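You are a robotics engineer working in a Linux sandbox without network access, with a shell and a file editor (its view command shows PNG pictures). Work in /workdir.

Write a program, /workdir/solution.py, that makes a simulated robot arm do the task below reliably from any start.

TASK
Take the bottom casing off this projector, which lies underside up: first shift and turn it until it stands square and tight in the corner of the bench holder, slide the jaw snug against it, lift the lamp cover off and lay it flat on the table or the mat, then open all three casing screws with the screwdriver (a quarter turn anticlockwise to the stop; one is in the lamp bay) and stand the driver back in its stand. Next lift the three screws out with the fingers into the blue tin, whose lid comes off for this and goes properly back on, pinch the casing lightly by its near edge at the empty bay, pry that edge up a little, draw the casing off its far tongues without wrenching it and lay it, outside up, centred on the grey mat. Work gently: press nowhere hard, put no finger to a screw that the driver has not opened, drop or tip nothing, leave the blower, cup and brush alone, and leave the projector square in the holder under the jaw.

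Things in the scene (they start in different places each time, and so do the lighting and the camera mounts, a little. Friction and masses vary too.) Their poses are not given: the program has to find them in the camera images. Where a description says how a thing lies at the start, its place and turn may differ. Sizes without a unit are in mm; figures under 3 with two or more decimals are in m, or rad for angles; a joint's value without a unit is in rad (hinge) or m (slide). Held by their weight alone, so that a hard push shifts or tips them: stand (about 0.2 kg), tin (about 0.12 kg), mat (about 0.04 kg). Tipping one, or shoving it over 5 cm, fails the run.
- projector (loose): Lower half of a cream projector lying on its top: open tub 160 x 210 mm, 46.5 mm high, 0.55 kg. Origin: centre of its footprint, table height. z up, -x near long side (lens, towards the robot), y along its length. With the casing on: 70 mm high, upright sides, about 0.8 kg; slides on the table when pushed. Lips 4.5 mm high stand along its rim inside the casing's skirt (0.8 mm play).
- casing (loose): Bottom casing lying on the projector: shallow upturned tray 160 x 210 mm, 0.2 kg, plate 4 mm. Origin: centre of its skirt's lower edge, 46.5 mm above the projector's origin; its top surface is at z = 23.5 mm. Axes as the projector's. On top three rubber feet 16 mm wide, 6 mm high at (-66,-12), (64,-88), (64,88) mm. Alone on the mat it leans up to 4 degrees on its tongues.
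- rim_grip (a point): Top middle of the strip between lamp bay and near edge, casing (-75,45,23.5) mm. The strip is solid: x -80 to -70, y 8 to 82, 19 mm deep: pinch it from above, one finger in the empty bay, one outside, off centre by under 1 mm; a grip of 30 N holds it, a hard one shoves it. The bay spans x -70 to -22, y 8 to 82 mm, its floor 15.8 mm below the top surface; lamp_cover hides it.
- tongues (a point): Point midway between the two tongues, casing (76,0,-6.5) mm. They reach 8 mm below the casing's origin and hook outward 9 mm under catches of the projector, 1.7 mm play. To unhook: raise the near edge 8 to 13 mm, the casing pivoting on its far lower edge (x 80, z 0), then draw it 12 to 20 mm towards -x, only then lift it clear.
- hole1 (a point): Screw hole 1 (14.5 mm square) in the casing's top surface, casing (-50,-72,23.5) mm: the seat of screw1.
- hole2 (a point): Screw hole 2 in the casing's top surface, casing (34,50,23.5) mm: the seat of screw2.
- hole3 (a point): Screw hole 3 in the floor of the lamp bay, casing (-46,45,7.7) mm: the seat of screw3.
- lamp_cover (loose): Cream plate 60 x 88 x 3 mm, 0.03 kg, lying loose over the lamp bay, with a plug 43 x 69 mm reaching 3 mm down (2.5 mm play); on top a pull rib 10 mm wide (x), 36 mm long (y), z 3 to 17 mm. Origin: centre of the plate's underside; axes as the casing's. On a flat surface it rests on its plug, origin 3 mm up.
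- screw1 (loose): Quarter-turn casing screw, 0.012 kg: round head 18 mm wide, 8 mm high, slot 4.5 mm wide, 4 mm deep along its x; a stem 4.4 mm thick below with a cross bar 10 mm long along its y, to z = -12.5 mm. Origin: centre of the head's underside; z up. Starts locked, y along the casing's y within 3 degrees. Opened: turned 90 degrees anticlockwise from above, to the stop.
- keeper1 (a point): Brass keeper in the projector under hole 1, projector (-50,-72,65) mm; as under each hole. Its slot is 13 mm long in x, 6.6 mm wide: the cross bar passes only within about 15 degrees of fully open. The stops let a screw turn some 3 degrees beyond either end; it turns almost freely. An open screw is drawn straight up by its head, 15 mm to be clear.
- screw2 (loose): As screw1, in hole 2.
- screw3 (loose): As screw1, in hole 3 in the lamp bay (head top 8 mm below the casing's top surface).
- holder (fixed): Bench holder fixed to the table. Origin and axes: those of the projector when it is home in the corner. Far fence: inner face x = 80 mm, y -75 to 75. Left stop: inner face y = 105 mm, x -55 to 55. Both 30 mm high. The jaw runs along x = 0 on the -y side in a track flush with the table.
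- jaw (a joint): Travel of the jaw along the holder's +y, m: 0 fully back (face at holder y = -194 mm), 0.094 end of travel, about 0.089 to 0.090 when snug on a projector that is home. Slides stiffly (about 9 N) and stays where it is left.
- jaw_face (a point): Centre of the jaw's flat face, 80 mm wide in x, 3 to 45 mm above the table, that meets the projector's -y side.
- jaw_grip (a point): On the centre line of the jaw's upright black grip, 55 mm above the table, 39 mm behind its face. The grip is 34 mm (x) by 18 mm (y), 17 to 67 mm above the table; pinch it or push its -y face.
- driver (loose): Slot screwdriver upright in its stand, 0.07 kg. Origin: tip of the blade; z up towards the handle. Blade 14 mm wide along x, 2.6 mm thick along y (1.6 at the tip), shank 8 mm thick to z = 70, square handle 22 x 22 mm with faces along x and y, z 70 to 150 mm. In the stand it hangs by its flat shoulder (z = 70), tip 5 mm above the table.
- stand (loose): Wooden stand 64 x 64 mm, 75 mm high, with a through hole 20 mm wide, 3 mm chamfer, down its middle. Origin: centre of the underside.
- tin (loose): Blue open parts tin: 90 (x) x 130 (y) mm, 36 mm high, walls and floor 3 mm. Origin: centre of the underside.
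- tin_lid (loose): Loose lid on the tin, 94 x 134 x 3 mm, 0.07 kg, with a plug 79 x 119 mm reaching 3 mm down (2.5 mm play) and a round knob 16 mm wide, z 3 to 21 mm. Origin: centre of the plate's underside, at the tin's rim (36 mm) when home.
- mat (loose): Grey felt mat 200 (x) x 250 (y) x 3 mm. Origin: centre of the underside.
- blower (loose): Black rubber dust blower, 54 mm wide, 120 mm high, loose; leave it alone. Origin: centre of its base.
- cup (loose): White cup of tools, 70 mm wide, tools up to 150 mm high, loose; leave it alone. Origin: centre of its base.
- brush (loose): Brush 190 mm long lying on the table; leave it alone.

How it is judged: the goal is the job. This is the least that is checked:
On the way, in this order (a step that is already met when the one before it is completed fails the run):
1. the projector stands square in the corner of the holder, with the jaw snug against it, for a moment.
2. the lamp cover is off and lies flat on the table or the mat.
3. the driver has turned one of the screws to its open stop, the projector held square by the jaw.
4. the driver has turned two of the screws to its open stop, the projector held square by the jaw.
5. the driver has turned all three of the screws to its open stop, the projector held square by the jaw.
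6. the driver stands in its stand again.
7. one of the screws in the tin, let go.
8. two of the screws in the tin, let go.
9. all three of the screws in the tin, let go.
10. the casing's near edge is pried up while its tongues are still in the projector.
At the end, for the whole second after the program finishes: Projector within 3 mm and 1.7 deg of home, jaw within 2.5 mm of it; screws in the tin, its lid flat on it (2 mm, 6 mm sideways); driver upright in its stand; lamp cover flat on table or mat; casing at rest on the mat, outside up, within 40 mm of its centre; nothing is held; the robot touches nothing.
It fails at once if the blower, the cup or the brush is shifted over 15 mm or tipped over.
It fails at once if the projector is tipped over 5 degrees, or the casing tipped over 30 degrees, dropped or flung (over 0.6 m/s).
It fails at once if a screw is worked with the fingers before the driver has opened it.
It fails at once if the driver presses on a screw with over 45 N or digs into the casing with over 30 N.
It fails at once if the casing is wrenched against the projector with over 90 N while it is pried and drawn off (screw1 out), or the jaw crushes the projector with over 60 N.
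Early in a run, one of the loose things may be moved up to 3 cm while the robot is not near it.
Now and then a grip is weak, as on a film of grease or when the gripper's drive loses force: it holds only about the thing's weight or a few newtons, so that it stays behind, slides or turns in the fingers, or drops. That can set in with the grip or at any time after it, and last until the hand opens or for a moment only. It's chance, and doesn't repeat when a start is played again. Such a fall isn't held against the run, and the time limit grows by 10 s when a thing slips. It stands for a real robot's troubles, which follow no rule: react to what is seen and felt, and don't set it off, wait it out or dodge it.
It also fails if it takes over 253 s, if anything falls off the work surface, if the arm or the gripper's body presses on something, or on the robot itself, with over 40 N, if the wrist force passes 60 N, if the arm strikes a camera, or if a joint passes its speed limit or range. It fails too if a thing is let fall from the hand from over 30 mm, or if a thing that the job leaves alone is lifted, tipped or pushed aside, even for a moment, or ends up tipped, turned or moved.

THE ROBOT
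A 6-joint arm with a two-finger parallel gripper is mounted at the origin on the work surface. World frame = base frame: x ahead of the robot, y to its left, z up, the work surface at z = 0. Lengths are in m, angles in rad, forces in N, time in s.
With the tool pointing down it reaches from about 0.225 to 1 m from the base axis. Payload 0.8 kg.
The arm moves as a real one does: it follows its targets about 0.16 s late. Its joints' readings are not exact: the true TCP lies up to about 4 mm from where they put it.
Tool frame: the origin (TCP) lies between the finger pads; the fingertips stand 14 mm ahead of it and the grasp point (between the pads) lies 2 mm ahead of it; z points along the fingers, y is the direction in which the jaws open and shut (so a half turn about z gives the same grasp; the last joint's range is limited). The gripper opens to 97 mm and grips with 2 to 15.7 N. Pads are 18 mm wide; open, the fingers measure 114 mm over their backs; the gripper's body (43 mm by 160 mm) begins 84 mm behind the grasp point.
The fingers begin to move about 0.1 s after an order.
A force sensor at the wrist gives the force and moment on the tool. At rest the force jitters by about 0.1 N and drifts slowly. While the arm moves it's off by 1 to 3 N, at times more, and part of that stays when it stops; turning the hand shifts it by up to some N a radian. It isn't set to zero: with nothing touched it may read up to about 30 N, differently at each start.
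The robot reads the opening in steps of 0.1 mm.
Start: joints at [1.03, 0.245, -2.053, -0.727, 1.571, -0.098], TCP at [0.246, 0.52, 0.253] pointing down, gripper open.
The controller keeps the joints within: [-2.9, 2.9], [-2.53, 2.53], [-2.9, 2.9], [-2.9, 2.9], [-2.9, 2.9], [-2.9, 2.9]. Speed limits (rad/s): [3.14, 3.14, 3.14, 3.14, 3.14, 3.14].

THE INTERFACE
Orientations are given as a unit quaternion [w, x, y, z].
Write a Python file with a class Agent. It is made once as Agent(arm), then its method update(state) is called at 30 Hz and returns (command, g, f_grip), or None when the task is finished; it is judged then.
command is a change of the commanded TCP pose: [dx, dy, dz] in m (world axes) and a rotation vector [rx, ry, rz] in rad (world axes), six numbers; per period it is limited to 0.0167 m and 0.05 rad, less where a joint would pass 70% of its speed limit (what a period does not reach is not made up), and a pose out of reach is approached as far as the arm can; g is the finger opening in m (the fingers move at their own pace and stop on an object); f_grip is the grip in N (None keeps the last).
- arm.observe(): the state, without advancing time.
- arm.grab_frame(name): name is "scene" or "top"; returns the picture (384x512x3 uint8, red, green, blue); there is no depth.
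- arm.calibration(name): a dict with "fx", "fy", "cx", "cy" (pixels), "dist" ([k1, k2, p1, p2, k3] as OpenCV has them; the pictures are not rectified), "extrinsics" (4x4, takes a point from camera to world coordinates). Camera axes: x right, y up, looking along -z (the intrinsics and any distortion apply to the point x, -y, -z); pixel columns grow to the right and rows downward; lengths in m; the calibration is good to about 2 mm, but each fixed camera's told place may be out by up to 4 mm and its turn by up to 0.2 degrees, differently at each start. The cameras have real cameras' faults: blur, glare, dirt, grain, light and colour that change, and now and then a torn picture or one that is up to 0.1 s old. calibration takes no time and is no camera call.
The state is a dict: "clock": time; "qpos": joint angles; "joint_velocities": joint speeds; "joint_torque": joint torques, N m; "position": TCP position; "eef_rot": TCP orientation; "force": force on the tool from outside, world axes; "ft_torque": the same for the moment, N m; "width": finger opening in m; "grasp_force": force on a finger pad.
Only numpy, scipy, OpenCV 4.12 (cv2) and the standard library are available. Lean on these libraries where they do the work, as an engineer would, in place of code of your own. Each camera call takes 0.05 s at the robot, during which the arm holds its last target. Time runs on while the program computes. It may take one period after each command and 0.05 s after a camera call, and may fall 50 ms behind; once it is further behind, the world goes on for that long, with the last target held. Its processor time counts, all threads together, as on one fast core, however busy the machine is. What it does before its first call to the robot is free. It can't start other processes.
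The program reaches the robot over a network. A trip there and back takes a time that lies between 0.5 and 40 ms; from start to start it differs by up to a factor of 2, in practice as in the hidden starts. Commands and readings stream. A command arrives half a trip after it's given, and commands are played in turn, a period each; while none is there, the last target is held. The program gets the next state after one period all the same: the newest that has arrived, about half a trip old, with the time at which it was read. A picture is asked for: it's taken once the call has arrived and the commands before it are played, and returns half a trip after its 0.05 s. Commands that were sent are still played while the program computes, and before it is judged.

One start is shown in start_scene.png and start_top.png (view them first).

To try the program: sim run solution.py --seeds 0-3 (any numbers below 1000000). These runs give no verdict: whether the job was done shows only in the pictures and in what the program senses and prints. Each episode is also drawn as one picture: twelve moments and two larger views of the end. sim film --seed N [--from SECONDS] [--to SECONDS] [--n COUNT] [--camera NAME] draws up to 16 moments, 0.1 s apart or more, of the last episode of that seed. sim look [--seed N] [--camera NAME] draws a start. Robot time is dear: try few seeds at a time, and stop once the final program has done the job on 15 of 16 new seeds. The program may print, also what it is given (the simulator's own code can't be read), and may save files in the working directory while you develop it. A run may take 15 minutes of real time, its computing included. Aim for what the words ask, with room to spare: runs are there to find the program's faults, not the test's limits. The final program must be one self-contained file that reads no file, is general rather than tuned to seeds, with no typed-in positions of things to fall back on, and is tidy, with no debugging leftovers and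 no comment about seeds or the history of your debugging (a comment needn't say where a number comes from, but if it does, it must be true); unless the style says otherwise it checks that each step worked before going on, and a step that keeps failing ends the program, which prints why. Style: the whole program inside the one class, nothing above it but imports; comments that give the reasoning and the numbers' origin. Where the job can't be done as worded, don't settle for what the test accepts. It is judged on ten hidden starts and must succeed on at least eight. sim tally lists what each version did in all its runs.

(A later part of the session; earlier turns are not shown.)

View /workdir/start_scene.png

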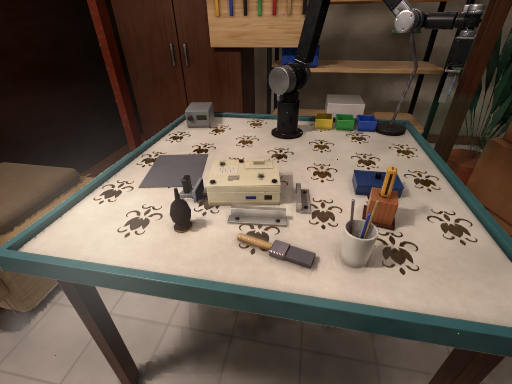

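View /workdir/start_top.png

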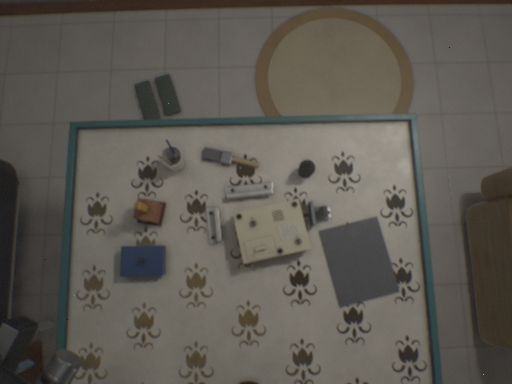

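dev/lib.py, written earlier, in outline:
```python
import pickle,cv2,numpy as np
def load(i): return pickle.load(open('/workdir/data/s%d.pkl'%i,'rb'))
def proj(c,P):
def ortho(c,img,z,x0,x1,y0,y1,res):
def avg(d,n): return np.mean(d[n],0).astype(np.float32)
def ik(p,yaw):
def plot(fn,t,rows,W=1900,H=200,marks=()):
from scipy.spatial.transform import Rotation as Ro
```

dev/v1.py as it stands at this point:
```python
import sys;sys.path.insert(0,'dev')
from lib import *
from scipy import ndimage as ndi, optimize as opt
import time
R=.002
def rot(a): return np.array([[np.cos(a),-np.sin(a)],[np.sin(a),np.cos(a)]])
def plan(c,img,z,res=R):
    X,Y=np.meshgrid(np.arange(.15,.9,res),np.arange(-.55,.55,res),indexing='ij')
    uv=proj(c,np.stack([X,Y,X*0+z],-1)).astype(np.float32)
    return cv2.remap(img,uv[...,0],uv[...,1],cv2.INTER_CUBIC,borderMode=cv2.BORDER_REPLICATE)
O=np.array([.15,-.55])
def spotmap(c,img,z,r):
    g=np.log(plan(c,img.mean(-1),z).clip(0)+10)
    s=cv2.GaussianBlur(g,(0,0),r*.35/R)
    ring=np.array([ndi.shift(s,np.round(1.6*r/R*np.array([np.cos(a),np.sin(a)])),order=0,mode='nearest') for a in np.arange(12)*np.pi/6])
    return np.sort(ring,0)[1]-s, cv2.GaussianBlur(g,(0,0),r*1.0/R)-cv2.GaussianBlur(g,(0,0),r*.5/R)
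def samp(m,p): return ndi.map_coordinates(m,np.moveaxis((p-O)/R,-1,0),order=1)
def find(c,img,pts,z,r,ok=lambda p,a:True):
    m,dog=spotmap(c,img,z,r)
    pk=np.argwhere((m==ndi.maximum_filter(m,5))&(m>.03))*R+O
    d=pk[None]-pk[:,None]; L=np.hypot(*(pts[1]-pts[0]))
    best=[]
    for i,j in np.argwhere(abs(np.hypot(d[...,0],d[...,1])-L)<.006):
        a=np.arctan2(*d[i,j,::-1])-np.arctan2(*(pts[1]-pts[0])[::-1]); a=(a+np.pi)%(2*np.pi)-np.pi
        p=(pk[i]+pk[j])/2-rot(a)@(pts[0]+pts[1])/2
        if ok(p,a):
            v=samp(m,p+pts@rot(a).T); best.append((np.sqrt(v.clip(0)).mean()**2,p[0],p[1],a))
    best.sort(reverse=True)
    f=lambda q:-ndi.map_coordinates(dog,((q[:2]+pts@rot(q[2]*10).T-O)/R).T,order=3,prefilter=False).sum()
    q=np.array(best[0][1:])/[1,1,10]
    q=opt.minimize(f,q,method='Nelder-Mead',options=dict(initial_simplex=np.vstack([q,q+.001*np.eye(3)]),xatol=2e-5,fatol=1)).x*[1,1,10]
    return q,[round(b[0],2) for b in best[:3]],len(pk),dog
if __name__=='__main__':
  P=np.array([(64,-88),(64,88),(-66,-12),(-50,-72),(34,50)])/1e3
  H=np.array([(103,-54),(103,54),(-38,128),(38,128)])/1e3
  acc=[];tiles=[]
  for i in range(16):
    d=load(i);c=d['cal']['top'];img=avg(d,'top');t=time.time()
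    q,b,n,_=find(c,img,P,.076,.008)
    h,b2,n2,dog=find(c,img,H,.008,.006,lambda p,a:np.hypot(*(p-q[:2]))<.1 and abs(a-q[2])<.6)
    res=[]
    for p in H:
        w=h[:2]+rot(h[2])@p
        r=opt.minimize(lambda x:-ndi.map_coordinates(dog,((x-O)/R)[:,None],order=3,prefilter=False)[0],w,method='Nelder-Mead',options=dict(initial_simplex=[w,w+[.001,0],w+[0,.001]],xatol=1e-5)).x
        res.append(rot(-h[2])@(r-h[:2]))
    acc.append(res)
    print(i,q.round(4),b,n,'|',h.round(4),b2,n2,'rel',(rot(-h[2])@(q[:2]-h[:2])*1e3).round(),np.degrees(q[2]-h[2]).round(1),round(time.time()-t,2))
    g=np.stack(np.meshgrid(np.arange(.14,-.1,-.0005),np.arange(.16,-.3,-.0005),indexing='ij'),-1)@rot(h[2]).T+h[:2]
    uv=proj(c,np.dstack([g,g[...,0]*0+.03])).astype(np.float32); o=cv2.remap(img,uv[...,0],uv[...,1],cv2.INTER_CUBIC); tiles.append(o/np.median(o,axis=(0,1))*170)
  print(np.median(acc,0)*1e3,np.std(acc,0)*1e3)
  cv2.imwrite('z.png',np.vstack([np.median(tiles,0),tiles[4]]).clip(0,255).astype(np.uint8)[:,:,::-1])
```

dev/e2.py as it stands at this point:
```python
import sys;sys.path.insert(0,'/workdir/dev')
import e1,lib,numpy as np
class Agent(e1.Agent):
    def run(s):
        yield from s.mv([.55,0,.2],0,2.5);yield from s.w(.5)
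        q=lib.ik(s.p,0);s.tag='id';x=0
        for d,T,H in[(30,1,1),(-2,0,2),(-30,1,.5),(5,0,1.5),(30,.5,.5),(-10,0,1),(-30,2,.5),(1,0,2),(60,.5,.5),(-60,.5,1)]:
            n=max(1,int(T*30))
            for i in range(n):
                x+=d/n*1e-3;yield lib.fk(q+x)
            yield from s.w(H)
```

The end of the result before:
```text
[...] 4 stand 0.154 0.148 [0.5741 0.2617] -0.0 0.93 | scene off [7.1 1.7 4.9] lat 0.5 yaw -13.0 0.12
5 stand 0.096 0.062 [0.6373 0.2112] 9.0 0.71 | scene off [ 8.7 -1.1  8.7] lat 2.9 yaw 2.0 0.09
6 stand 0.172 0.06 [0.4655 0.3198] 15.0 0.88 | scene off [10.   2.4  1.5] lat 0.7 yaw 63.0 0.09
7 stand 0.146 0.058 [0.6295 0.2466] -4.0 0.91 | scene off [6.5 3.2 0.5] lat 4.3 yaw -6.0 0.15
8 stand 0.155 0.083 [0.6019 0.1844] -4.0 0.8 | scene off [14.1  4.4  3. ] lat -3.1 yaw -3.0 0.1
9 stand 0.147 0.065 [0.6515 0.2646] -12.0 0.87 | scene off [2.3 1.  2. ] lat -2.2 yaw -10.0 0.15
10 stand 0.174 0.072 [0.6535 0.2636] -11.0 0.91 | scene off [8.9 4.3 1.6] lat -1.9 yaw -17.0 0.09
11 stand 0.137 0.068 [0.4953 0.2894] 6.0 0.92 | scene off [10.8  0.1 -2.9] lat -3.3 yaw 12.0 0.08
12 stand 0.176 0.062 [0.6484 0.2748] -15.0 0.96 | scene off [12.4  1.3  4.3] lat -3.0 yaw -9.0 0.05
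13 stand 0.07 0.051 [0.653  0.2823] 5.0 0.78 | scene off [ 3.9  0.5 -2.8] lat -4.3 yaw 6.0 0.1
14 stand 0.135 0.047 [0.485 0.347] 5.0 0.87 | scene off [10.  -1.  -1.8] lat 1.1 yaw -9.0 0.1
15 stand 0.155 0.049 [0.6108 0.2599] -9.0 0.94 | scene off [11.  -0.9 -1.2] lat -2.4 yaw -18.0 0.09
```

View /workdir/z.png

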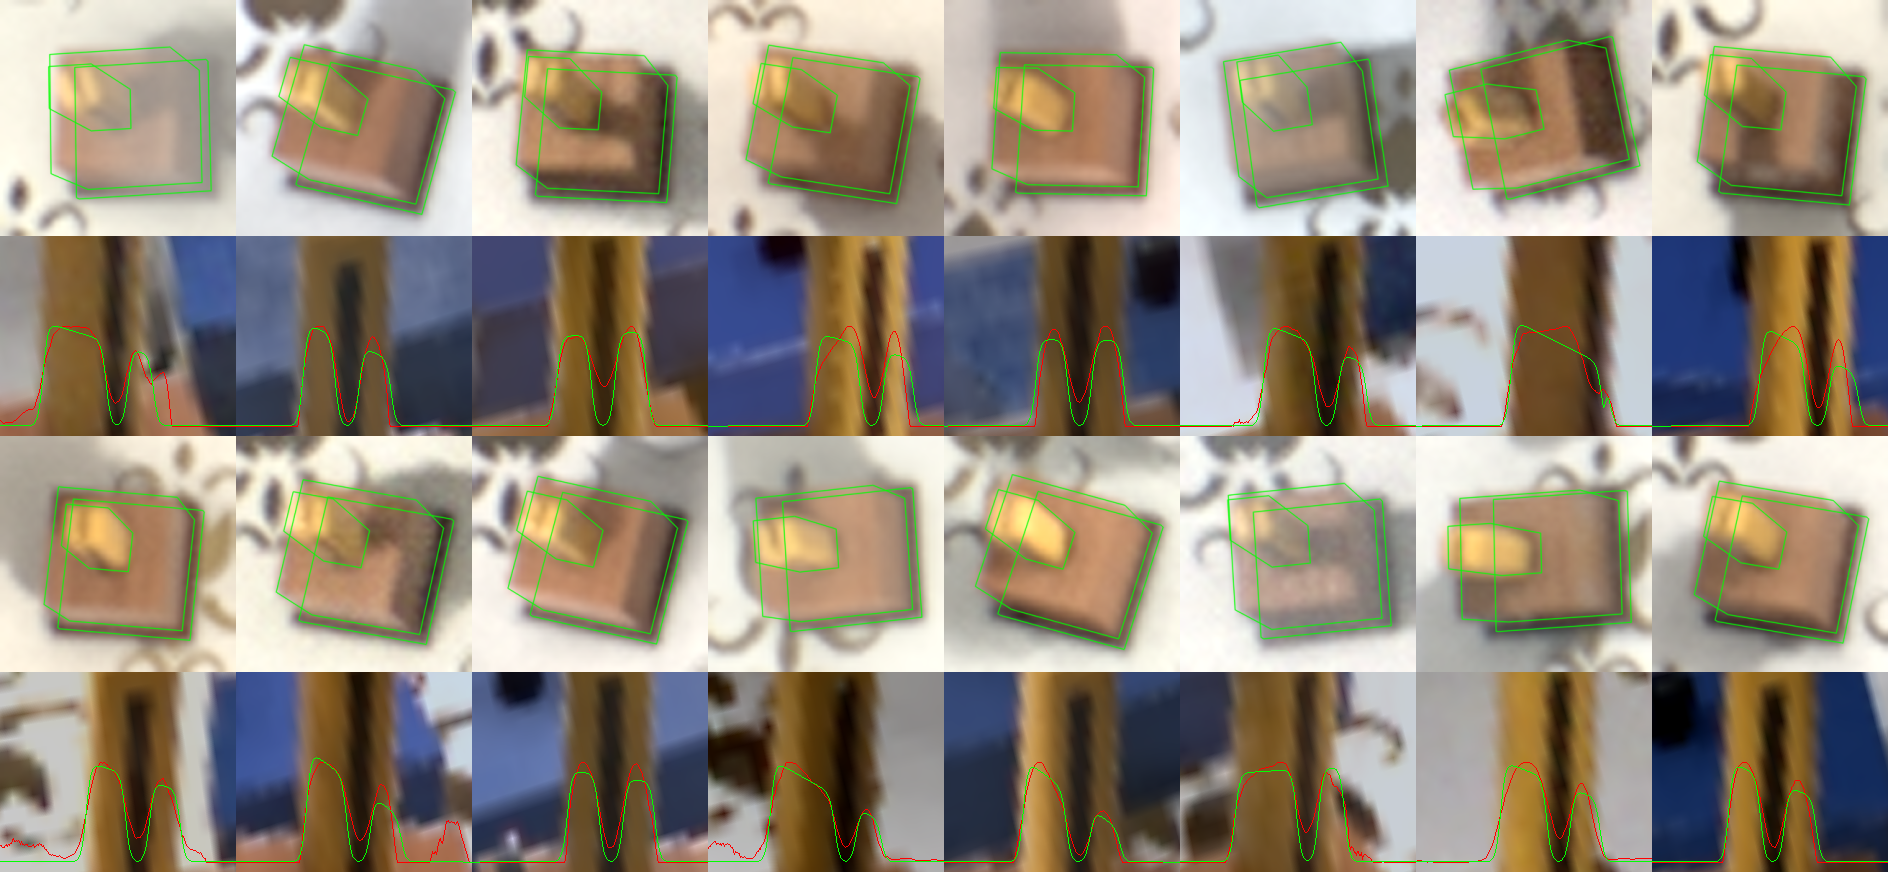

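```bash
cd /workdir; cat > solution.py <<'E'
import cv2
import numpy as np
from scipy import ndimage, optimize
from scipy.spatial.transform import Rotation


class Agent:
    DT = 1 / 30
    TIP = 0.014
    BACK = 0.00875
    GRIP = 15.7
    AXES = np.array([(0, 0, 1), (0, 1, 0), (0, -1, 0), (0, 1, 0), (0, 0, 1), (0, -1, 0)], float)
    JOINTS = np.array([(0, 0, 0), (0, 0, 0.2455), (0, 0, 0.73605), (0, 0, 1.14495),
                       (0, 0.0565, 1.29245), (0, 0.0565, 1.29245)])
    TCP_ZERO = np.array([0, 0.0565 - 0.1971, 1.29245])
    TOOL_ZERO = Rotation.from_euler("YX", [-np.pi / 2, np.pi / 2]).as_matrix()
    STICTION = np.array([9.5, 12.5, 12.0, 4.0, 3.0, 3.5]) * 1e-3
    WINDUP = 5.5
    AREA = np.array([(0.15, -0.55), (0.90, 0.55)])
    CASING_SPOTS = np.array([(64, -88), (64, 88), (-66, -12), (-50, -72), (34, 50)]) * 1e-3
    HOLDER_SPOTS = np.array([(106.5, -55), (106.5, 55), (-40, 131.5), (40, 131.5)]) * 1e-3
    SCREWS = np.array([(-50, -72, 70), (34, 50, 70), (-46, 45, 54.2)]) * 1e-3
    DRIVER_GRIP = 0.106

    class Failed(Exception):
        pass

    def __init__(self, arm):
        cv2.setNumThreads(1)
        self.arm = arm
        self.cams = {name: arm.calibration(name) for name in ("top", "scene")}
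        self.state = None
        self.opening, self.squeeze = 0.097, self.GRIP
        self.shift = np.zeros(2)
        self.table = 0.0
        self.stand = None
        self.job = self.work()

    def update(self, state):
        first = self.state is None
        self.state = state
        if first:
            self.start_servo()
        self.wrenches = np.vstack([self.wrenches[-3:], np.r_[state["force"], state["ft_torque"]]])
        try:
            next(self.job)
        except StopIteration:
            return None
        except self.Failed as why:
            self.say(f"giving up: {why}")
            return None
        return self.servo(), self.opening, self.squeeze

    def say(self, text):
        print(f"{self.state['clock']:6.1f} s  {text}")

    # ------------------------------------------------------------------ geometry

    @staticmethod
    def turn(angle):
        c, s = np.cos(angle), np.sin(angle)
        return np.array([[c, -s], [s, c]])

    def place(self, frame, points):
        return frame[:2] + np.asarray(points) @ self.turn(frame[2]).T

    def local(self, frame, points):
        return (np.asarray(points) - frame[:2]) @ self.turn(frame[2])

    def at(self, frame, x, y, tips):
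        return np.r_[self.place(frame, (x, y)), self.table + tips + self.TIP]

    @staticmethod
    def heading(angle):
        return np.array([np.cos(angle), np.sin(angle), 0.0])

    @staticmethod
    def attitude(angles):
        return Rotation.from_euler("ZYX", np.asarray(angles) + (0, 0, np.pi))

    def kinematics(self, q):
        rot, origin, last = np.eye(3), np.zeros(3), np.zeros(3)
        axes, origins = [], []
        for axis, joint, angle in zip(self.AXES, self.JOINTS, q):
            origin, last = origin + rot @ (joint - last), joint
            axes.append(rot @ axis)
            origins.append(origin)
            rot = rot @ cv2.Rodrigues(axis * angle)[0]
        tcp = origin + rot @ (self.TCP_ZERO - last)
        jacobian = np.hstack([np.cross(axes, tcp - origins), axes]).T
        return tcp, Rotation.from_matrix(rot @ self.TOOL_ZERO), jacobian

    # --------------------------------------------------------------------- servo

    def start_servo(self):
        self.q = np.array(self.state["qpos"], float)
        tcp, rot, _ = self.kinematics(self.q)
        self.sent = tcp, rot
        self.pose = np.r_[tcp, (rot * self.attitude((0, 0, 0)).inv()).as_euler("ZYX")]
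        self.sense, self.wound = np.zeros(6), np.zeros(6)
        self.wrenches = np.zeros((0, 6))

    def servo(self):
        before, goal = self.q, self.attitude(self.pose[3:])
        for _ in range(2):
            tcp, rot, jacobian = self.kinematics(self.q)
            miss = np.r_[self.pose[:3] - tcp, (goal * rot.inv()).as_rotvec()]
            self.q = self.q + np.linalg.solve(jacobian, miss)
        step = self.q - before
        self.sense = np.where(abs(step) > 2e-5, np.sign(step), self.sense)
        kick = self.sense * self.STICTION / 2 - self.wound
        self.wound += kick * self.WINDUP * self.DT
        tcp, rot, _ = self.kinematics(self.q + kick)
        move, spin = tcp - self.sent[0], (rot * self.sent[1].inv()).as_rotvec()
        move *= 0.0165 / max(0.0165, np.linalg.norm(move))
        spin *= 0.0495 / max(0.0495, np.linalg.norm(spin))
        self.sent = self.sent[0] + move, Rotation.from_rotvec(spin) * self.sent[1]
        return np.r_[move, spin]

    def sync(self):
        yield from self.wait(0.7)
        tcp, rot, _ = self.kinematics(self.state["qpos"])
        self.sent = self.state["position"].copy(), rot
        yield from self.wait(0.1)

    # -------------------------------------------------------------------- motion

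    @property
    def tcp(self):
        return np.array(self.state["position"])

    @property
    def wrench(self):
        return self.wrenches.mean(0)

    def wait(self, seconds):
        for _ in range(round(seconds / self.DT)):
            yield

    def glide(self, goals, speed=0.3, blend=0.0):
        origin, last, begin, legs = self.pose.copy(), self.pose.copy(), 0, []
        for goal in goals:
            goal = np.r_[goal, last[len(goal):]]
            leg, last = goal - last, goal
            length, angle = np.linalg.norm(leg[:3]), np.linalg.norm(leg[3:])
            if length + angle < 1e-5:
                continue
            seconds = max(1.5 * length / speed, np.sqrt(6 * length / 1.2), 1.5 * angle / 1.45, 0.2)
            u = np.linspace(0, 1, int(seconds / self.DT) + 2)[1:]
            share = u * u * (3 - 2 * u)
            legs.append((begin, share, leg))
            begin += max(1, np.count_nonzero((1 - share) * (length + 0.05 * angle) >= blend))
        for tick in range(max((b + len(s) for b, s, _ in legs), default=0)):
            self.pose = origin + sum(leg * s[min(tick - b, len(s) - 1)] for b, s, leg in legs if tick >= b)
            yield

    def rise(self, height, speed=0.15):
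        yield from self.glide([self.pose[:3] + (0, 0, height)], speed)

    def travel(self, goal, yaw, tips, speed=0.4, berth=0.06):
        cruise = max(self.table + tips + self.TIP, goal[2])
        route = [np.r_[self.pose[:2], max(cruise, self.pose[2])]]
        if self.stand is not None and tips < 0.17:
            start, line = self.pose[:2], goal[:2] - self.pose[:2]
            along = (self.stand[:2] - start) @ line / max(line @ line, 1e-9)
            aside = start + along * line - self.stand[:2]
            if 0 < along < 1 and np.linalg.norm(aside) < berth:
                via = self.stand[:2] + aside / np.linalg.norm(aside) * berth * 1.2
                route.append(np.r_[via, cruise, self.pose[3] + along * (yaw - self.pose[3])])
        route += [np.r_[goal[:2], cruise, yaw, 0, 0], goal]
        yield from self.glide(route, speed, blend=0.008)

    def settle(self, tolerance=0.0005, patience=0.8):
        for _ in range(round(patience / self.DT)):
            if np.linalg.norm(self.tcp - self.pose[:3]) < tolerance:
                break
            yield

    def feel(self, direction, distance, force, speed=0.010, quick=0.0, quick_speed=0.04):
        direction = np.asarray(direction, float)
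        yield from self.settle(0.001)
        yield from self.wait(0.1)
        rest, gone, idle = self.wrench[:3], 0.0, 0
        while idle < 8:
            if (rest - self.state["force"]) @ direction > force:
                contact = self.tcp
                self.pose[:3] += direction * ((contact - self.pose[:3]) @ direction)
                yield
                return contact
            step = min((quick_speed if gone < quick else speed) * self.DT, distance - gone)
            self.pose[:3] += step * direction
            gone += step
            idle += step <= 0
            yield
        return None

    def fingers(self, opening):
        self.opening = opening
        for _ in range(40):
            if abs(self.state["width"] - opening) < 0.0015:
                break
            yield

    def pinch(self):
        self.opening = 0.0
        widths = []
        while len(widths) < 10 or (np.ptp(widths[-5:]) > 0.00015 and len(widths) < 45):
            yield
            widths.append(self.state["width"])
        return widths[-1]

    # -------------------------------------------------------------------- vision

    def project(self, points, camera="top"):
        cam = self.cams[camera]
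        to_cam = np.diag([1, -1, -1]) @ np.linalg.inv(cam["extrinsics"])[:3]
        p = np.asarray(points) @ to_cam[:, :3].T + to_cam[:, 3]
        x, y = p[..., 0] / p[..., 2], p[..., 1] / p[..., 2]
        k1, k2, p1, p2, k3 = cam["dist"]
        r = x * x + y * y
        radial = 1 + r * (k1 + r * (k2 + r * k3))
        return np.stack([cam["fx"] * (x * radial + 2 * p1 * x * y + p2 * (r + 2 * x * x)) + cam["cx"],
                         cam["fy"] * (y * radial + 2 * p2 * x * y + p1 * (r + 2 * y * y)) + cam["cy"]], -1)

    def plan(self, image, height, cell, area=None):
        low, high = self.AREA if area is None else area
        x, y = np.meshgrid(np.arange(low[0], high[0], cell), np.arange(low[1], high[1], cell), indexing="ij")
        uv = self.project(np.dstack([x - self.shift[0], y - self.shift[1], np.full_like(x, height)]))
        return cv2.remap(np.float32(image), np.float32(uv), None, cv2.INTER_CUBIC, borderMode=cv2.BORDER_REPLICATE)

    def look(self, frames=4):
        stack = np.sort([self.arm.grab_frame("top") for _ in range(frames)], axis=0)
        image = stack[1:-1].mean(0, dtype=np.float32)
        return image / np.float32(np.percentile(self.plan(image, 0, 0.01), 70, axis=(0, 1)))

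    @staticmethod
    def hue(image):
        red, green, blue = cv2.split(image)
        return np.dstack([red - green, green - blue]) / ((red + green + blue) / 3 + 0.1)[..., None]

    def find_spots(self, image, spots, height, radius, area=None, allowed=None):
        cell, low = 0.002, (self.AREA if area is None else area)[0]
        grey = np.log(self.plan(image.mean(-1), height, cell, area).clip(0) + 0.06)
        size = radius / cell
        core = cv2.GaussianBlur(grey, (0, 0), 0.35 * size)
        ring = [np.roll(core, np.rint(1.6 * size * self.heading(a)[:2]).astype(int), (0, 1))
                for a in np.arange(12) * np.pi / 6]
        isolated = np.partition(ring, 2, axis=0)[2] - core
        dark = cv2.GaussianBlur(grey, (0, 0), size) - cv2.GaussianBlur(grey, (0, 0), size / 2)

        def read(values, frame, order):
            where = (self.place(frame, spots) - low) / cell
            return ndimage.map_coordinates(values, where.T, order=order, prefilter=False)

        peaks = low + cell * np.argwhere((isolated == ndimage.maximum_filter(isolated, 5)) & (isolated > 0.04))
        base, gaps = spots[1] - spots[0], peaks[None] - peaks[:, None]
        best, score = None, 0.0
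        for i, j in np.argwhere(abs(np.linalg.norm(gaps, axis=2) - np.linalg.norm(base)) < 0.005):
            yaw = np.angle(complex(*gaps[i, j]) / complex(*base))
            frame = np.r_[(peaks[i] + peaks[j]) / 2 - self.turn(yaw) @ (spots[0] + spots[1]) / 2, yaw]
            if allowed is None or allowed(frame):
                value = np.sqrt(read(isolated, frame, 1).clip(0)).mean() ** 2
                if value > score:
                    best, score = frame, value
        if best is not None:
            simplex = np.vstack([best, best + np.diag([0.001, 0.001, 0.01])])
            best = optimize.minimize(lambda frame: -read(dark, frame, 3).sum(), best, method="Nelder-Mead",
                                     options={"initial_simplex": simplex, "xatol": 5e-5}).x
        return best, score

    def fit_boxes(self, values, boxes, guess, blur=1.2):
        def corners(frame, box):
            outline = self.place(frame, np.array([(-1, -1), (1, -1), (1, 1), (-1, 1)]) * box[:2] / 2) - self.shift
            return self.project(np.vstack([np.c_[outline, np.full(4, z)] for z in box[2:]]))

        uv = np.vstack([corners(guess, box) for box in boxes])
        low = np.maximum(uv.min(0) - 4, 0).astype(int)
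        high = np.minimum(uv.max(0) + 5, values.shape[1::-1]).astype(int)
        pixels = np.mgrid[low[0]:high[0], low[1]:high[1]].reshape(2, -1).T
        seen = values[pixels[:, 1], pixels[:, 0]].reshape(len(pixels), -1)

        def misfit(frame):
            free, layers = np.ones(len(pixels)), []
            for box in boxes:
                uv = corners(frame, box)
                hull = uv[cv2.convexHull(np.float32(uv), returnPoints=False)[:, 0]]
                edge = np.roll(hull, -1, 0) - hull
                inward = np.c_[-edge[:, 1], edge[:, 0]] / np.linalg.norm(edge, axis=1)[:, None]
                cover = 0.5 + 0.5 * np.tanh((inward @ pixels.T - (inward * hull).sum(1)[:, None]).min(0) / blur)
                layers.append(cover * free)
                free = free * (1 - cover)
            layers = np.array(layers + [free]).T
            return (layers @ np.linalg.lstsq(layers, seen, rcond=None)[0] - seen).ravel()

        fit = optimize.least_squares(misfit, guess, x_scale=(0.002, 0.002, 0.03), loss="soft_l1", f_scale=0.05,
                                     max_nfev=20, ftol=1e-4)
        return fit.x, 1 - np.mean(fit.fun ** 2) / seen.var(0).mean()

    def find_patch(self, values, size, height, yaws, weight=None):
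        cell = 0.005
        view = self.plan(values, height, cell)
        reach = int(np.hypot(*size) / 2 / cell) + 5
        grid = np.moveaxis(np.mgrid[-reach:reach + 1, -reach:reach + 1], 0, -1) * cell
        best, score = None, -np.inf
        for yaw in yaws:
            outside = (abs(grid @ self.turn(yaw)) - np.divide(size, 2)).max(-1)
            inner, rim = outside < 0, (outside > 0) & (outside < 0.02)
            match = cv2.filter2D(view, -1, np.float32(inner / inner.sum() - rim / rim.sum()))
            if weight is not None:
                match *= weight
            if match.max() > score:
                score = match.max()
                best = np.r_[self.AREA[0] + cell * np.array(np.unravel_index(match.argmax(), match.shape)), yaw]
        return best, score

    def find_casing(self, image, area=None, height=0.076):
        frame, score = self.find_spots(image, self.CASING_SPOTS, height, 0.008, area)
        self.say(f"casing {frame} {score:.2f}")
        if score < 0.2:
            raise self.Failed("the casing is not to be seen")
        return frame

    def find_holder(self, image, projector):
        def allowed(frame):
            bolts = self.local(projector, self.place(frame, self.HOLDER_SPOTS))
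            return abs(frame[2] - projector[2]) < 0.6 and (np.linalg.norm(frame[:2] - projector[:2]) < 0.13
                    and (abs(bolts) > (0.085, 0.11)).any(1).all())

        frame, score = self.find_spots(image, self.HOLDER_SPOTS, 0.008, 0.006,
                                       projector[:2] + [(-0.2, -0.25), (0.27, 0.28)], allowed)
        self.say(f"holder {frame} {score:.2f}")
        if score < 0.03:
            raise self.Failed("the holder is not to be seen")
        return frame

    def find_stand(self, image):
        yellow = cv2.GaussianBlur(self.plan(image[..., 1] - image[..., 2], 0.12, 0.005), (0, 0), 2)
        guess, score = self.find_patch(image[..., 0] - image[..., 1], (0.07, 0.07), 0.06, (-0.5, 0, 0.5), yellow.clip(0))
        boxes = np.array([(21, 21, 75, 155), (64, 64, 0, 75), (74, 74, 0, 6)]) * 1e-3
        frame, quality = self.fit_boxes(self.hue(image), boxes, guess)
        self.say(f"stand {frame} {score:.4f} {quality:.2f}")
        if quality < 0.4:
            raise self.Failed("the driver's stand is not to be seen")
        return np.r_[frame[:2], (frame[2] + np.pi / 4) % (np.pi / 2) - np.pi / 4]

    def find_tin(self, image):
        hue = self.hue(image)
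        guess, score = self.find_patch(-hue.sum(-1), (0.094, 0.134), 0.039, np.arange(-1.5, 1.6, 0.25))
        frame, quality = self.fit_boxes(hue, np.array([(94, 134, 36, 39), (90, 130, 0, 36)]) * 1e-3, guess)
        self.say(f"tin {frame} {score:.2f} {quality:.2f}")
        if quality < 0.5:
            raise self.Failed("the tin is not to be seen")
        return frame

    def find_mat(self, image):
        grey = np.log(image.mean(-1).clip(0.3, None))
        guess, score = self.find_patch(-grey, (0.2, 0.25), 0.003, np.arange(-1.5, 1.6, 0.1))
        frame, quality = self.fit_boxes(grey, np.array([(200, 250, 0, 3)]) * 1e-3, guess)
        self.say(f"mat {frame} {score:.2f} {quality:.2f}")
        if quality < 0.3:
            raise self.Failed("the mat is not to be seen")
        return frame

    # ----------------------------------------------------------------------- job

    def work(self):
        yield from self.home_projector()
        yield from self.remove_cover()
        yield from self.open_screws()
        yield from self.store_screws()
        yield from self.remove_casing()
        self.say("done")

    def shove(self, frame, start, way, yaw, opening, distance, force, quick=0.0, tips=0.056):
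        self.opening = opening
        yield from self.travel(self.at(frame, *start, tips + 0.035), frame[2] + yaw, 0.105)
        if (yield from self.feel((0, 0, -1), 0.035, 6, 0.05)) is not None:
            raise self.Failed("the fingers came down on something")
        direction = self.heading(frame[2] + way)
        contact = yield from self.feel(direction, distance, force, 0.010, quick)
        if contact is None:
            raise self.Failed("pushed without meeting a stop")
        yield from self.glide([self.pose[:3] - 0.006 * direction])
        spot = self.local(frame, contact[:2])
        self.say(f"shove stop {spot * 1e3}")
        return spot

    def home_projector(self):
        image = self.look()
        projector = self.find_casing(image)
        holder = self.find_holder(image, projector)
        yield
        self.opening = 0.07
        yield from self.travel(self.at(holder, -0.2, 0, 0.12), holder[2], 0.22, speed=0.45)
        yield from self.sync()
        corners = self.local(holder, self.place(projector, [(-0.08, -0.05), (-0.08, 0.05)]))
        x = corners[:, 0].min() - 0.03
        y = (self.local(holder, projector[:2])[1] - 0.02) / 2
        near = yield from self.shove(holder, (x, y), 0, 0, 0.07, -0.075 - x, 13, -0.10 - x)
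        side = yield from self.shove(holder, (near[0] + 0.09, -0.2), np.pi / 2 - 0.02, np.pi / 2, 0.097, 0.1, 15, 0.074)
        rough = np.r_[self.place(holder, (near[0] + 0.09, side[1] + 0.115)), holder[2]]
        near = yield from self.shove(rough, (-0.096, 0), 0, np.pi / 2, 0.0, 0.014, 9)
        jaw = yield from self.shove(rough, (0, -0.262), np.pi / 2, np.pi / 2, 0.0, 0.106, 17, 0.094, tips=0.035)
        yield from self.travel(self.at(rough, 0, -0.25, 0.105), rough[2] + 0.8, 0.105)
        yield from self.wait(0.2)
        image = self.look()
        seen = self.find_casing(image, holder[:2] + [(-0.15, -0.17), (0.15, 0.17)])
        self.say(f"home vs holder {self.local(holder, seen[:2]) * 1e3} {np.degrees(seen[2] - holder[2]):.2f}")
        yield
        side = yield from self.shove(rough, (-0.045, -0.121), np.pi / 2, 0, 0.0, 0.014, 7)
        axes = self.turn(seen[2])
        origin = axes @ (self.place(rough, near) @ axes[:, 0] + self.BACK + 0.08,
                         self.place(rough, side) @ axes[:, 1] + self.BACK + 0.105)
        self.home = np.r_[origin, seen[2]]
        self.shift = origin - seen[:2]
        yield from self.travel(self.at(self.home, -0.01, -0.02, 0.079), self.home[2], 0.095)
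        top = yield from self.feel((0, 0, -1), 0.018, 3.5)
        if top is None:
            raise self.Failed("the casing's top was not felt")
        self.table = top[2] - self.TIP - 0.07
        self.say(f"home {self.home} shift {self.shift * 1e3} table {self.table * 1e3:.1f} jaw {self.local(self.home, self.place(rough, jaw)) * 1e3}")
        yield from self.rise(0.01)

    def remove_cover(self):
        yaw = self.home[2] + np.pi / 2
        self.opening = 0.03
        yield from self.travel(self.at(self.home, -0.046, 0.045, 0.075), yaw, 0.11)
        yield from self.settle()
        self.say(f"cover grip {(yield from self.pinch())}")
        yield from self.rise(0.012, 0.05)
        yield from self.travel(self.at(self.home, -0.18, 0.045, 0.014), yaw, 0.098, speed=0.25)
        self.say(f"cover down {(yield from self.feel((0, 0, -1), 0.011, 3.5))} {self.state['width']}")
        yield from self.fingers(0.03)
        yield from self.rise(0.03)

    def open_screws(self):
        image = self.look()
        self.stand, self.tin = self.find_stand(image), self.find_tin(image)
        yield
        self.opening = 0.045
        seat = self.at(self.stand, 0, 0, self.DRIVER_GRIP - self.TIP)
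        yield from self.travel(seat, self.stand[2], 0.18)
        yield from self.settle()
        self.say(f"driver grip {(yield from self.pinch())}")
        yield from self.rise(0.09)
        reach = self.DRIVER_GRIP - 0.005 - self.TIP
        for n in (1, 2, 0):
            x, y, z = self.SCREWS[n]
            yield from self.travel(self.at(self.home, x, y, z + 0.012 + reach), self.home[2], 0.1 + reach, speed=0.3)
            contact = yield from self.feel((0, 0, -1), 0.012, 3, 0.008)
            self.say(f"screw {n} tip {(contact[2] - self.table - self.TIP - reach - z) * 1e3:.2f} {self.local(self.home, contact[:2]) - (x, y)}")
            yield from self.rise(0.0005)
            yield from self.glide([np.r_[self.pose[:3], self.home[2] + np.radians(82)]])
            yield from self.wait(0.25)
            rest = self.wrench[5]
            while self.pose[3] < self.home[2] + np.radians(118) and rest - self.state["ft_torque"][2] < 0.07:
                self.pose[3] += 0.35 * self.DT
                yield
            now = (Rotation.from_quat(self.state["eef_rot"], scalar_first=True)).as_euler("ZYX")[0]
            self.say(f"stop at {np.degrees(now - self.home[2]):.1f} {self.state['width']}")
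            yield from self.glide([np.r_[self.pose[:3], now - 0.08]])
            yield from self.rise(0.01, 0.05)
        yield from self.travel(seat + (0, 0, 0.08), self.stand[2], 0.1 + reach, speed=0.3, berth=0)
        contact = yield from self.feel((0, 0, -1), 0.085, 4, 0.010, 0.074, 0.05)
        self.say(f"driver home {(contact - seat) * 1e3}")
        yield from self.fingers(0.045)
        yield from self.rise(0.09, 0.3)

    def store_screws(self):
        yaw = self.tin[2]
        knob = self.at(self.tin, 0, 0, 0.042)
        self.opening = 0.04
        yield from self.travel(knob, yaw, 0.18)
        yield from self.settle()
        self.say(f"lid grip {(yield from self.pinch())}")
        yield from self.rise(0.012, 0.05)
        spot = self.at(self.tin, -0.125, 0, 0.015) if self.tin[0] < self.stand[0] else self.at(self.tin, 0, 0.155, 0.015)
        yield from self.travel(spot, yaw, 0.06, speed=0.25)
        rest = yield from self.feel((0, 0, -1), 0.011, 3.5)
        self.say(f"lid down {rest - knob}")
        yield from self.fingers(0.03)
        for n, slot in ((0, -0.03), (1, 0.03), (2, 0)):
            x, y, z = self.SCREWS[n]
            self.opening = 0.028
            yield from self.travel(self.at(self.home, x, y, z + 0.008), self.home[2], 0.105)
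            yield from self.glide([self.at(self.home, x, y, z + 0.001)], 0.03)
            yield from self.settle()
            self.say(f"screw grip {(yield from self.pinch())}")
            yield from self.rise(0.018, 0.03)
            yield from self.travel(self.at(self.tin, 0, slot, 0.019), yaw, 0.105, speed=0.3)
            yield from self.settle(0.001)
            self.say(f"screw let go {self.state['width']}")
            yield from self.fingers(0.028)
        self.opening = 0.04
        yield from self.travel(rest, yaw, 0.08)
        yield from self.settle()
        self.say(f"lid grip {(yield from self.pinch())}")
        yield from self.travel(knob + (0, 0, 0.008), yaw, 0.06, speed=0.25)
        contact = yield from self.feel((0, 0, -1), 0.012, 3.5)
        self.say(f"lid on {(contact - knob) * 1e3}")
        yield from self.fingers(0.04)
        yield from self.rise(0.04)

    def remove_casing(self):
        mat = self.find_mat(self.look())
        yield
        yaw = self.home[2] + np.pi / 2
        self.opening = 0.022
        grip = np.array([-0.075, 0.022, 0.0555])
        yield from self.travel(self.at(self.home, *grip[:2], 0.075), yaw, 0.105)
        yield from self.glide([self.at(self.home, *grip)], 0.05)
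        yield from self.settle()
        self.say(f"casing grip {(yield from self.pinch())}")
        tilt = np.arcsin(0.0105 / 0.16)
        pivot = np.array([0.08, 0.0465])
        x, z = pivot + self.turn(-tilt) @ ((grip[0], grip[2] + self.TIP) - pivot)
        yield from self.glide([np.r_[self.at(self.home, x, grip[1], z - self.TIP), yaw, 0, tilt]], 0.015)
        yield from self.wait(0.2)
        self.say("pried")
        yield from self.glide([self.at(self.home, x - 0.016, grip[1], z - self.TIP)], 0.02)
        yield from self.wait(0.2)
        self.say("drawn")
        yield from self.rise(0.05, 0.06)
        self.say("lifted")
        yield from self.travel(self.at(mat, *grip[:2], 0.045), mat[2] + np.pi / 2, 0.115, speed=0.2)
        yield from self.glide([np.r_[self.at(mat, *grip[:2], 0.028), mat[2] + np.pi / 2, 0, -0.05]], 0.05)
        contact = yield from self.feel((0, 0, -1), 0.02, 5)
        self.say(f"casing down {contact} {self.state['width']}")
        yield from self.fingers(0.022)
        yield from self.rise(0.08)
        yield from self.wait(0.3)
E
cat > dev/run.py <<'E'
import sys,os,pickle,importlib.util,numpy as np,traceback,time
sp=importlib.util.spec_from_file_location('sol','/workdir/solution.py');sol=importlib.util.module_from_spec(sp);sp.loader.exec_module(sol)
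np.set_printoptions(precision=4,suppress=True)
class Agent(sol.Agent):
    def __init__(s,arm):
        super().__init__(arm);s.log=[];s.msgs=[];s.pics=[]
        s.key='%05d'%round(s.cams['top']['extrinsics'][0,3]*1e6%1e5);print('key',s.key)
    def say(s,t):s.msgs.append((s.state['clock'],t));super().say(t)
    def look(s,*a,**k):
        im=super().look(*a,**k);s.pics.append((s.state['clock'],im.astype(np.float16),s.shift.copy()));return im
    def update(s,st):
        try:r=super().update(st)
        except Exception:traceback.print_exc(file=sys.stdout);r=None
        s.log.append(dict(st,pose=s.pose.copy(),g=s.opening))
        if r is None or 252<st['clock']<252.04:
            pickle.dump(dict(log=s.log,msgs=s.msgs,pics=s.pics,cal=s.cams,home=getattr(s,'home',None)),open('/workdir/data/k%s.pkl'%s.key,'wb'))
        return r
E
cat > dev/go.sh <<'E'
#!/bin/bash
cd /workdir; sim run ${2:-dev/run.py} --seeds $1 > dev/last.log; cat dev/last.log >> dev/all.log
python3 - <<'P'
import re,os
for a,b in re.findall(r'seed (\d+): .*?key (\d+)',open('dev/last.log').read(),re.S):
    if os.path.exists('data/k%s.pkl'%b):os.replace('data/k%s.pkl'%b,'data/r%s.pkl'%a)
P
cat dev/last.log
E
chmod +x dev/go.sh
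cat > dev/pl.py <<'E'
import sys;sys.path.insert(0,'/workdir/dev')
from lib import *
d=pickle.load(open('/workdir/data/r%s.pkl'%sys.argv[1],'rb'));a,b=map(float,sys.argv[2:4])
L=[l for l in d['log'] if a<=l['clock']<=b];g=lambda k:np.array([l[k] for l in L]);t=g('clock');P=g('pose');X=g('position')
Pd=np.array([np.interp(t-.2,t,P[:,j]) for j in range(3)]).T
yaw=Ro.from_quat(g('eef_rot'),scalar_first=True).as_euler('ZYX')[:,0]
plot('/workdir/z.png',t,[('z',np.c_[X[:,2],P[:,2]]*1e3),('err xyz (r,g,b)',(X-Pd)*1e3,-4,4),('F',g('force')-g('force')[0]),('T',g('ft_torque')-g('ft_torque')[0]),('Tz',(g('ft_torque')-g('ft_torque')[0])[:,2]),('width/grasp',np.c_[g('width')*1e3,g('grasp_force')],0,40),('yaw',np.degrees(yaw))],H=190,marks=[(s,m[:22]) for s,m in d['msgs'] if a<s<b])
E
cat > dev/off.py <<'E'
import sys;sys.path.insert(0,'/workdir/dev');sys.path.insert(0,'/workdir')
from lib import *
import solution,time
np.set_printoptions(precision=4,suppress=True)
class A:
    def __init__(s,d):s.d=d;s.i=0
    def calibration(s,n):return s.d['cal'][n]
    def grab_frame(s,n):s.i+=1;return s.d[n][s.i%5]
if __name__=='__main__':
  for i in range(16):
    a=solution.Agent(A(load(i)));out=[];a.say=out.append;t=time.time();im=a.look();p=a.find_casing(im);a.find_holder(im,p);a.find_stand(im);a.find_tin(im);a.find_mat(im);print(i,*out,round(time.time()-t,2))
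  q=np.array([.3,.5,-1.7,-.4,1.3,.7]);print(a.kinematics(q)[0]-fk(q)[0],(a.kinematics(q)[1]*fk(q)[1].inv()).magnitude())
E
OMP_NUM_THREADS=1 python3 dev/off.py
```

```text
0 casing [ 0.5738 -0.0623 -0.0661] 0.44 holder [ 0.6148 -0.0293 -0.0887] 0.25 stand [0.5884 0.2582 0.056 ] 0.0106 0.68 tin [ 0.445   0.3847 -0.1826] 0.35 0.92 mat [ 0.4777 -0.3895 -1.2935] 0.35 0.67 0.54
1 casing [ 0.5825 -0.0382  0.1081] 0.59 holder [ 0.6349 -0.0054  0.0795] 0.34 stand [ 0.6464  0.2808 -0.2451] 0.0274 0.91 tin [0.4728 0.3422 0.0717] 0.33 0.93 mat [ 0.4281 -0.3573 -1.2455] 0.44 0.87 0.49
2 casing [ 0.4911 -0.0133 -0.2005] 0.65 holder [ 0.5397  0.0347 -0.0723] 0.37 stand [ 0.6495  0.2538 -0.0291] 0.0237 0.91 tin [0.4576 0.3151 0.0877] 0.30 0.92 mat [ 0.478  -0.3251 -1.2731] 0.45 0.70 0.55
3 casing [ 0.5637 -0.0436  0.1485] 0.56 holder [ 0.6184 -0.0016  0.0146] 0.43 stand [ 0.6019  0.2672 -0.1309] 0.0242 0.94 tin [0.4226 0.302  0.0842] 0.43 0.95 mat [ 0.5123 -0.3772 -1.3483] 0.26 0.43 0.54
4 casing [ 0.5952 -0.0376  0.1299] 0.55 holder [ 0.6541 -0.0131 -0.0784] 0.39 stand [ 0.5742  0.2617 -0.008 ] 0.0242 0.93 tin [0.4291 0.3246 0.2224] 0.46 0.96 mat [ 0.5112 -0.3691 -1.3588] 0.38 0.41 0.47
5 casing [ 0.5626 -0.078  -0.2949] 0.59 holder [ 0.6211 -0.0368 -0.0452] 0.38 stand [0.6375 0.2114 0.1473] 0.0100 0.83 tin [0.4183 0.3177 0.0024] 0.33 0.94 mat [ 0.4569 -0.3514 -1.2244] 0.33 0.40 0.39
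6 casing [ 0.5648 -0.02    0.0805] 0.68 holder [ 0.6129  0.0129 -0.02  ] 0.47 stand [0.4655 0.3198 0.2594] 0.0215 0.88 tin [ 0.6119  0.2682 -0.031 ] 0.40 0.93 mat [ 0.489  -0.3431 -1.1934] 0.38 0.48 0.39
7 casing [ 0.5497 -0.0763  0.1178] 0.64 holder [ 0.5922 -0.0203 -0.0469] 0.46 stand [ 0.6295  0.2466 -0.0661] 0.0178 0.90 tin [ 0.4743  0.2828 -0.2315] 0.45 0.98 mat [ 0.4179 -0.4076 -1.2861] 0.35 0.79 0.34
8 casing [ 0.5388 -0.0827 -0.1704] 0.59 holder [ 0.5923 -0.0382  0.0506] 0.38 stand [ 0.602   0.1844 -0.0603] 0.0213 0.82 tin [ 0.4489  0.2996 -0.191 ] 0.43 0.96 mat [ 0.446  -0.4186 -1.5059] 0.30 0.70 0.37
9 casing [ 0.5868 -0.0173 -0.2167] 0.62 holder [0.6234 0.0115 0.0485] 0.40 stand [ 0.6513  0.2646 -0.1976] 0.0231 0.85 tin [ 0.4896  0.2628 -0.0068] 0.39 0.93 mat [ 0.4811 -0.343  -1.2444] 0.30 0.45 0.41
10 casing [ 0.58    0.0071 -0.1085] 0.67 holder [ 0.6472  0.0364 -0.0681] 0.40 stand [ 0.6535  0.2636 -0.1944] 0.0286 0.91 tin [0.4923 0.2834 0.1912] 0.45 0.97 mat [ 0.51   -0.3285 -1.3944] 0.40 0.79 0.38
11 casing [ 0.5179 -0.025   0.169 ] 0.45 holder [ 0.5586  0.0271 -0.0851] 0.24 stand [0.4952 0.2894 0.104 ] 0.0215 0.91 tin [ 0.6556  0.2678 -0.2157] 0.38 0.97 mat [0.6021 0.2936 1.0767] 0.24 0.31 0.38
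12 casing [0.5221 0.0082 0.1621] 0.59 holder [ 0.5861  0.0382 -0.0606] 0.48 stand [ 0.6484  0.2747 -0.2583] 0.0336 0.96 tin [0.4534 0.31   0.1342] 0.40 0.94 mat [ 0.4681 -0.3366 -1.3232] 0.32 0.73 0.48
13 casing [0.5179 0.0288 0.1869] 0.52 holder [ 0.5558  0.0639 -0.0432] 0.30 stand [0.653  0.2821 0.0837] 0.0076 0.76 tin [0.4179 0.2953 0.1001] 0.18 0.86 mat [ 0.4276 -0.3106 -1.2737] 0.33 0.61 0.51
14 casing [0.5191 0.0021 0.0475] 0.55 holder [0.5679 0.0355 0.0699] 0.33 stand [0.4851 0.347  0.0937] 0.0192 0.88 tin [0.6312 0.3014 0.2389] 0.34 0.97 mat [ 0.4171 -0.4159 -1.4534] 0.39 0.89 0.48
15 casing [ 0.4982 -0.0434 -0.1062] 0.59 holder [ 0.5657 -0.0171 -0.078 ] 0.40 stand [ 0.6109  0.2598 -0.1633] 0.0259 0.94 tin [ 0.4473  0.2796 -0.219 ] 0.36 0.95 mat [ 0.4241 -0.3384 -1.2278] 0.34 0.49 0.52
[0. 0. 0.] 3.841619456944534e-16
```

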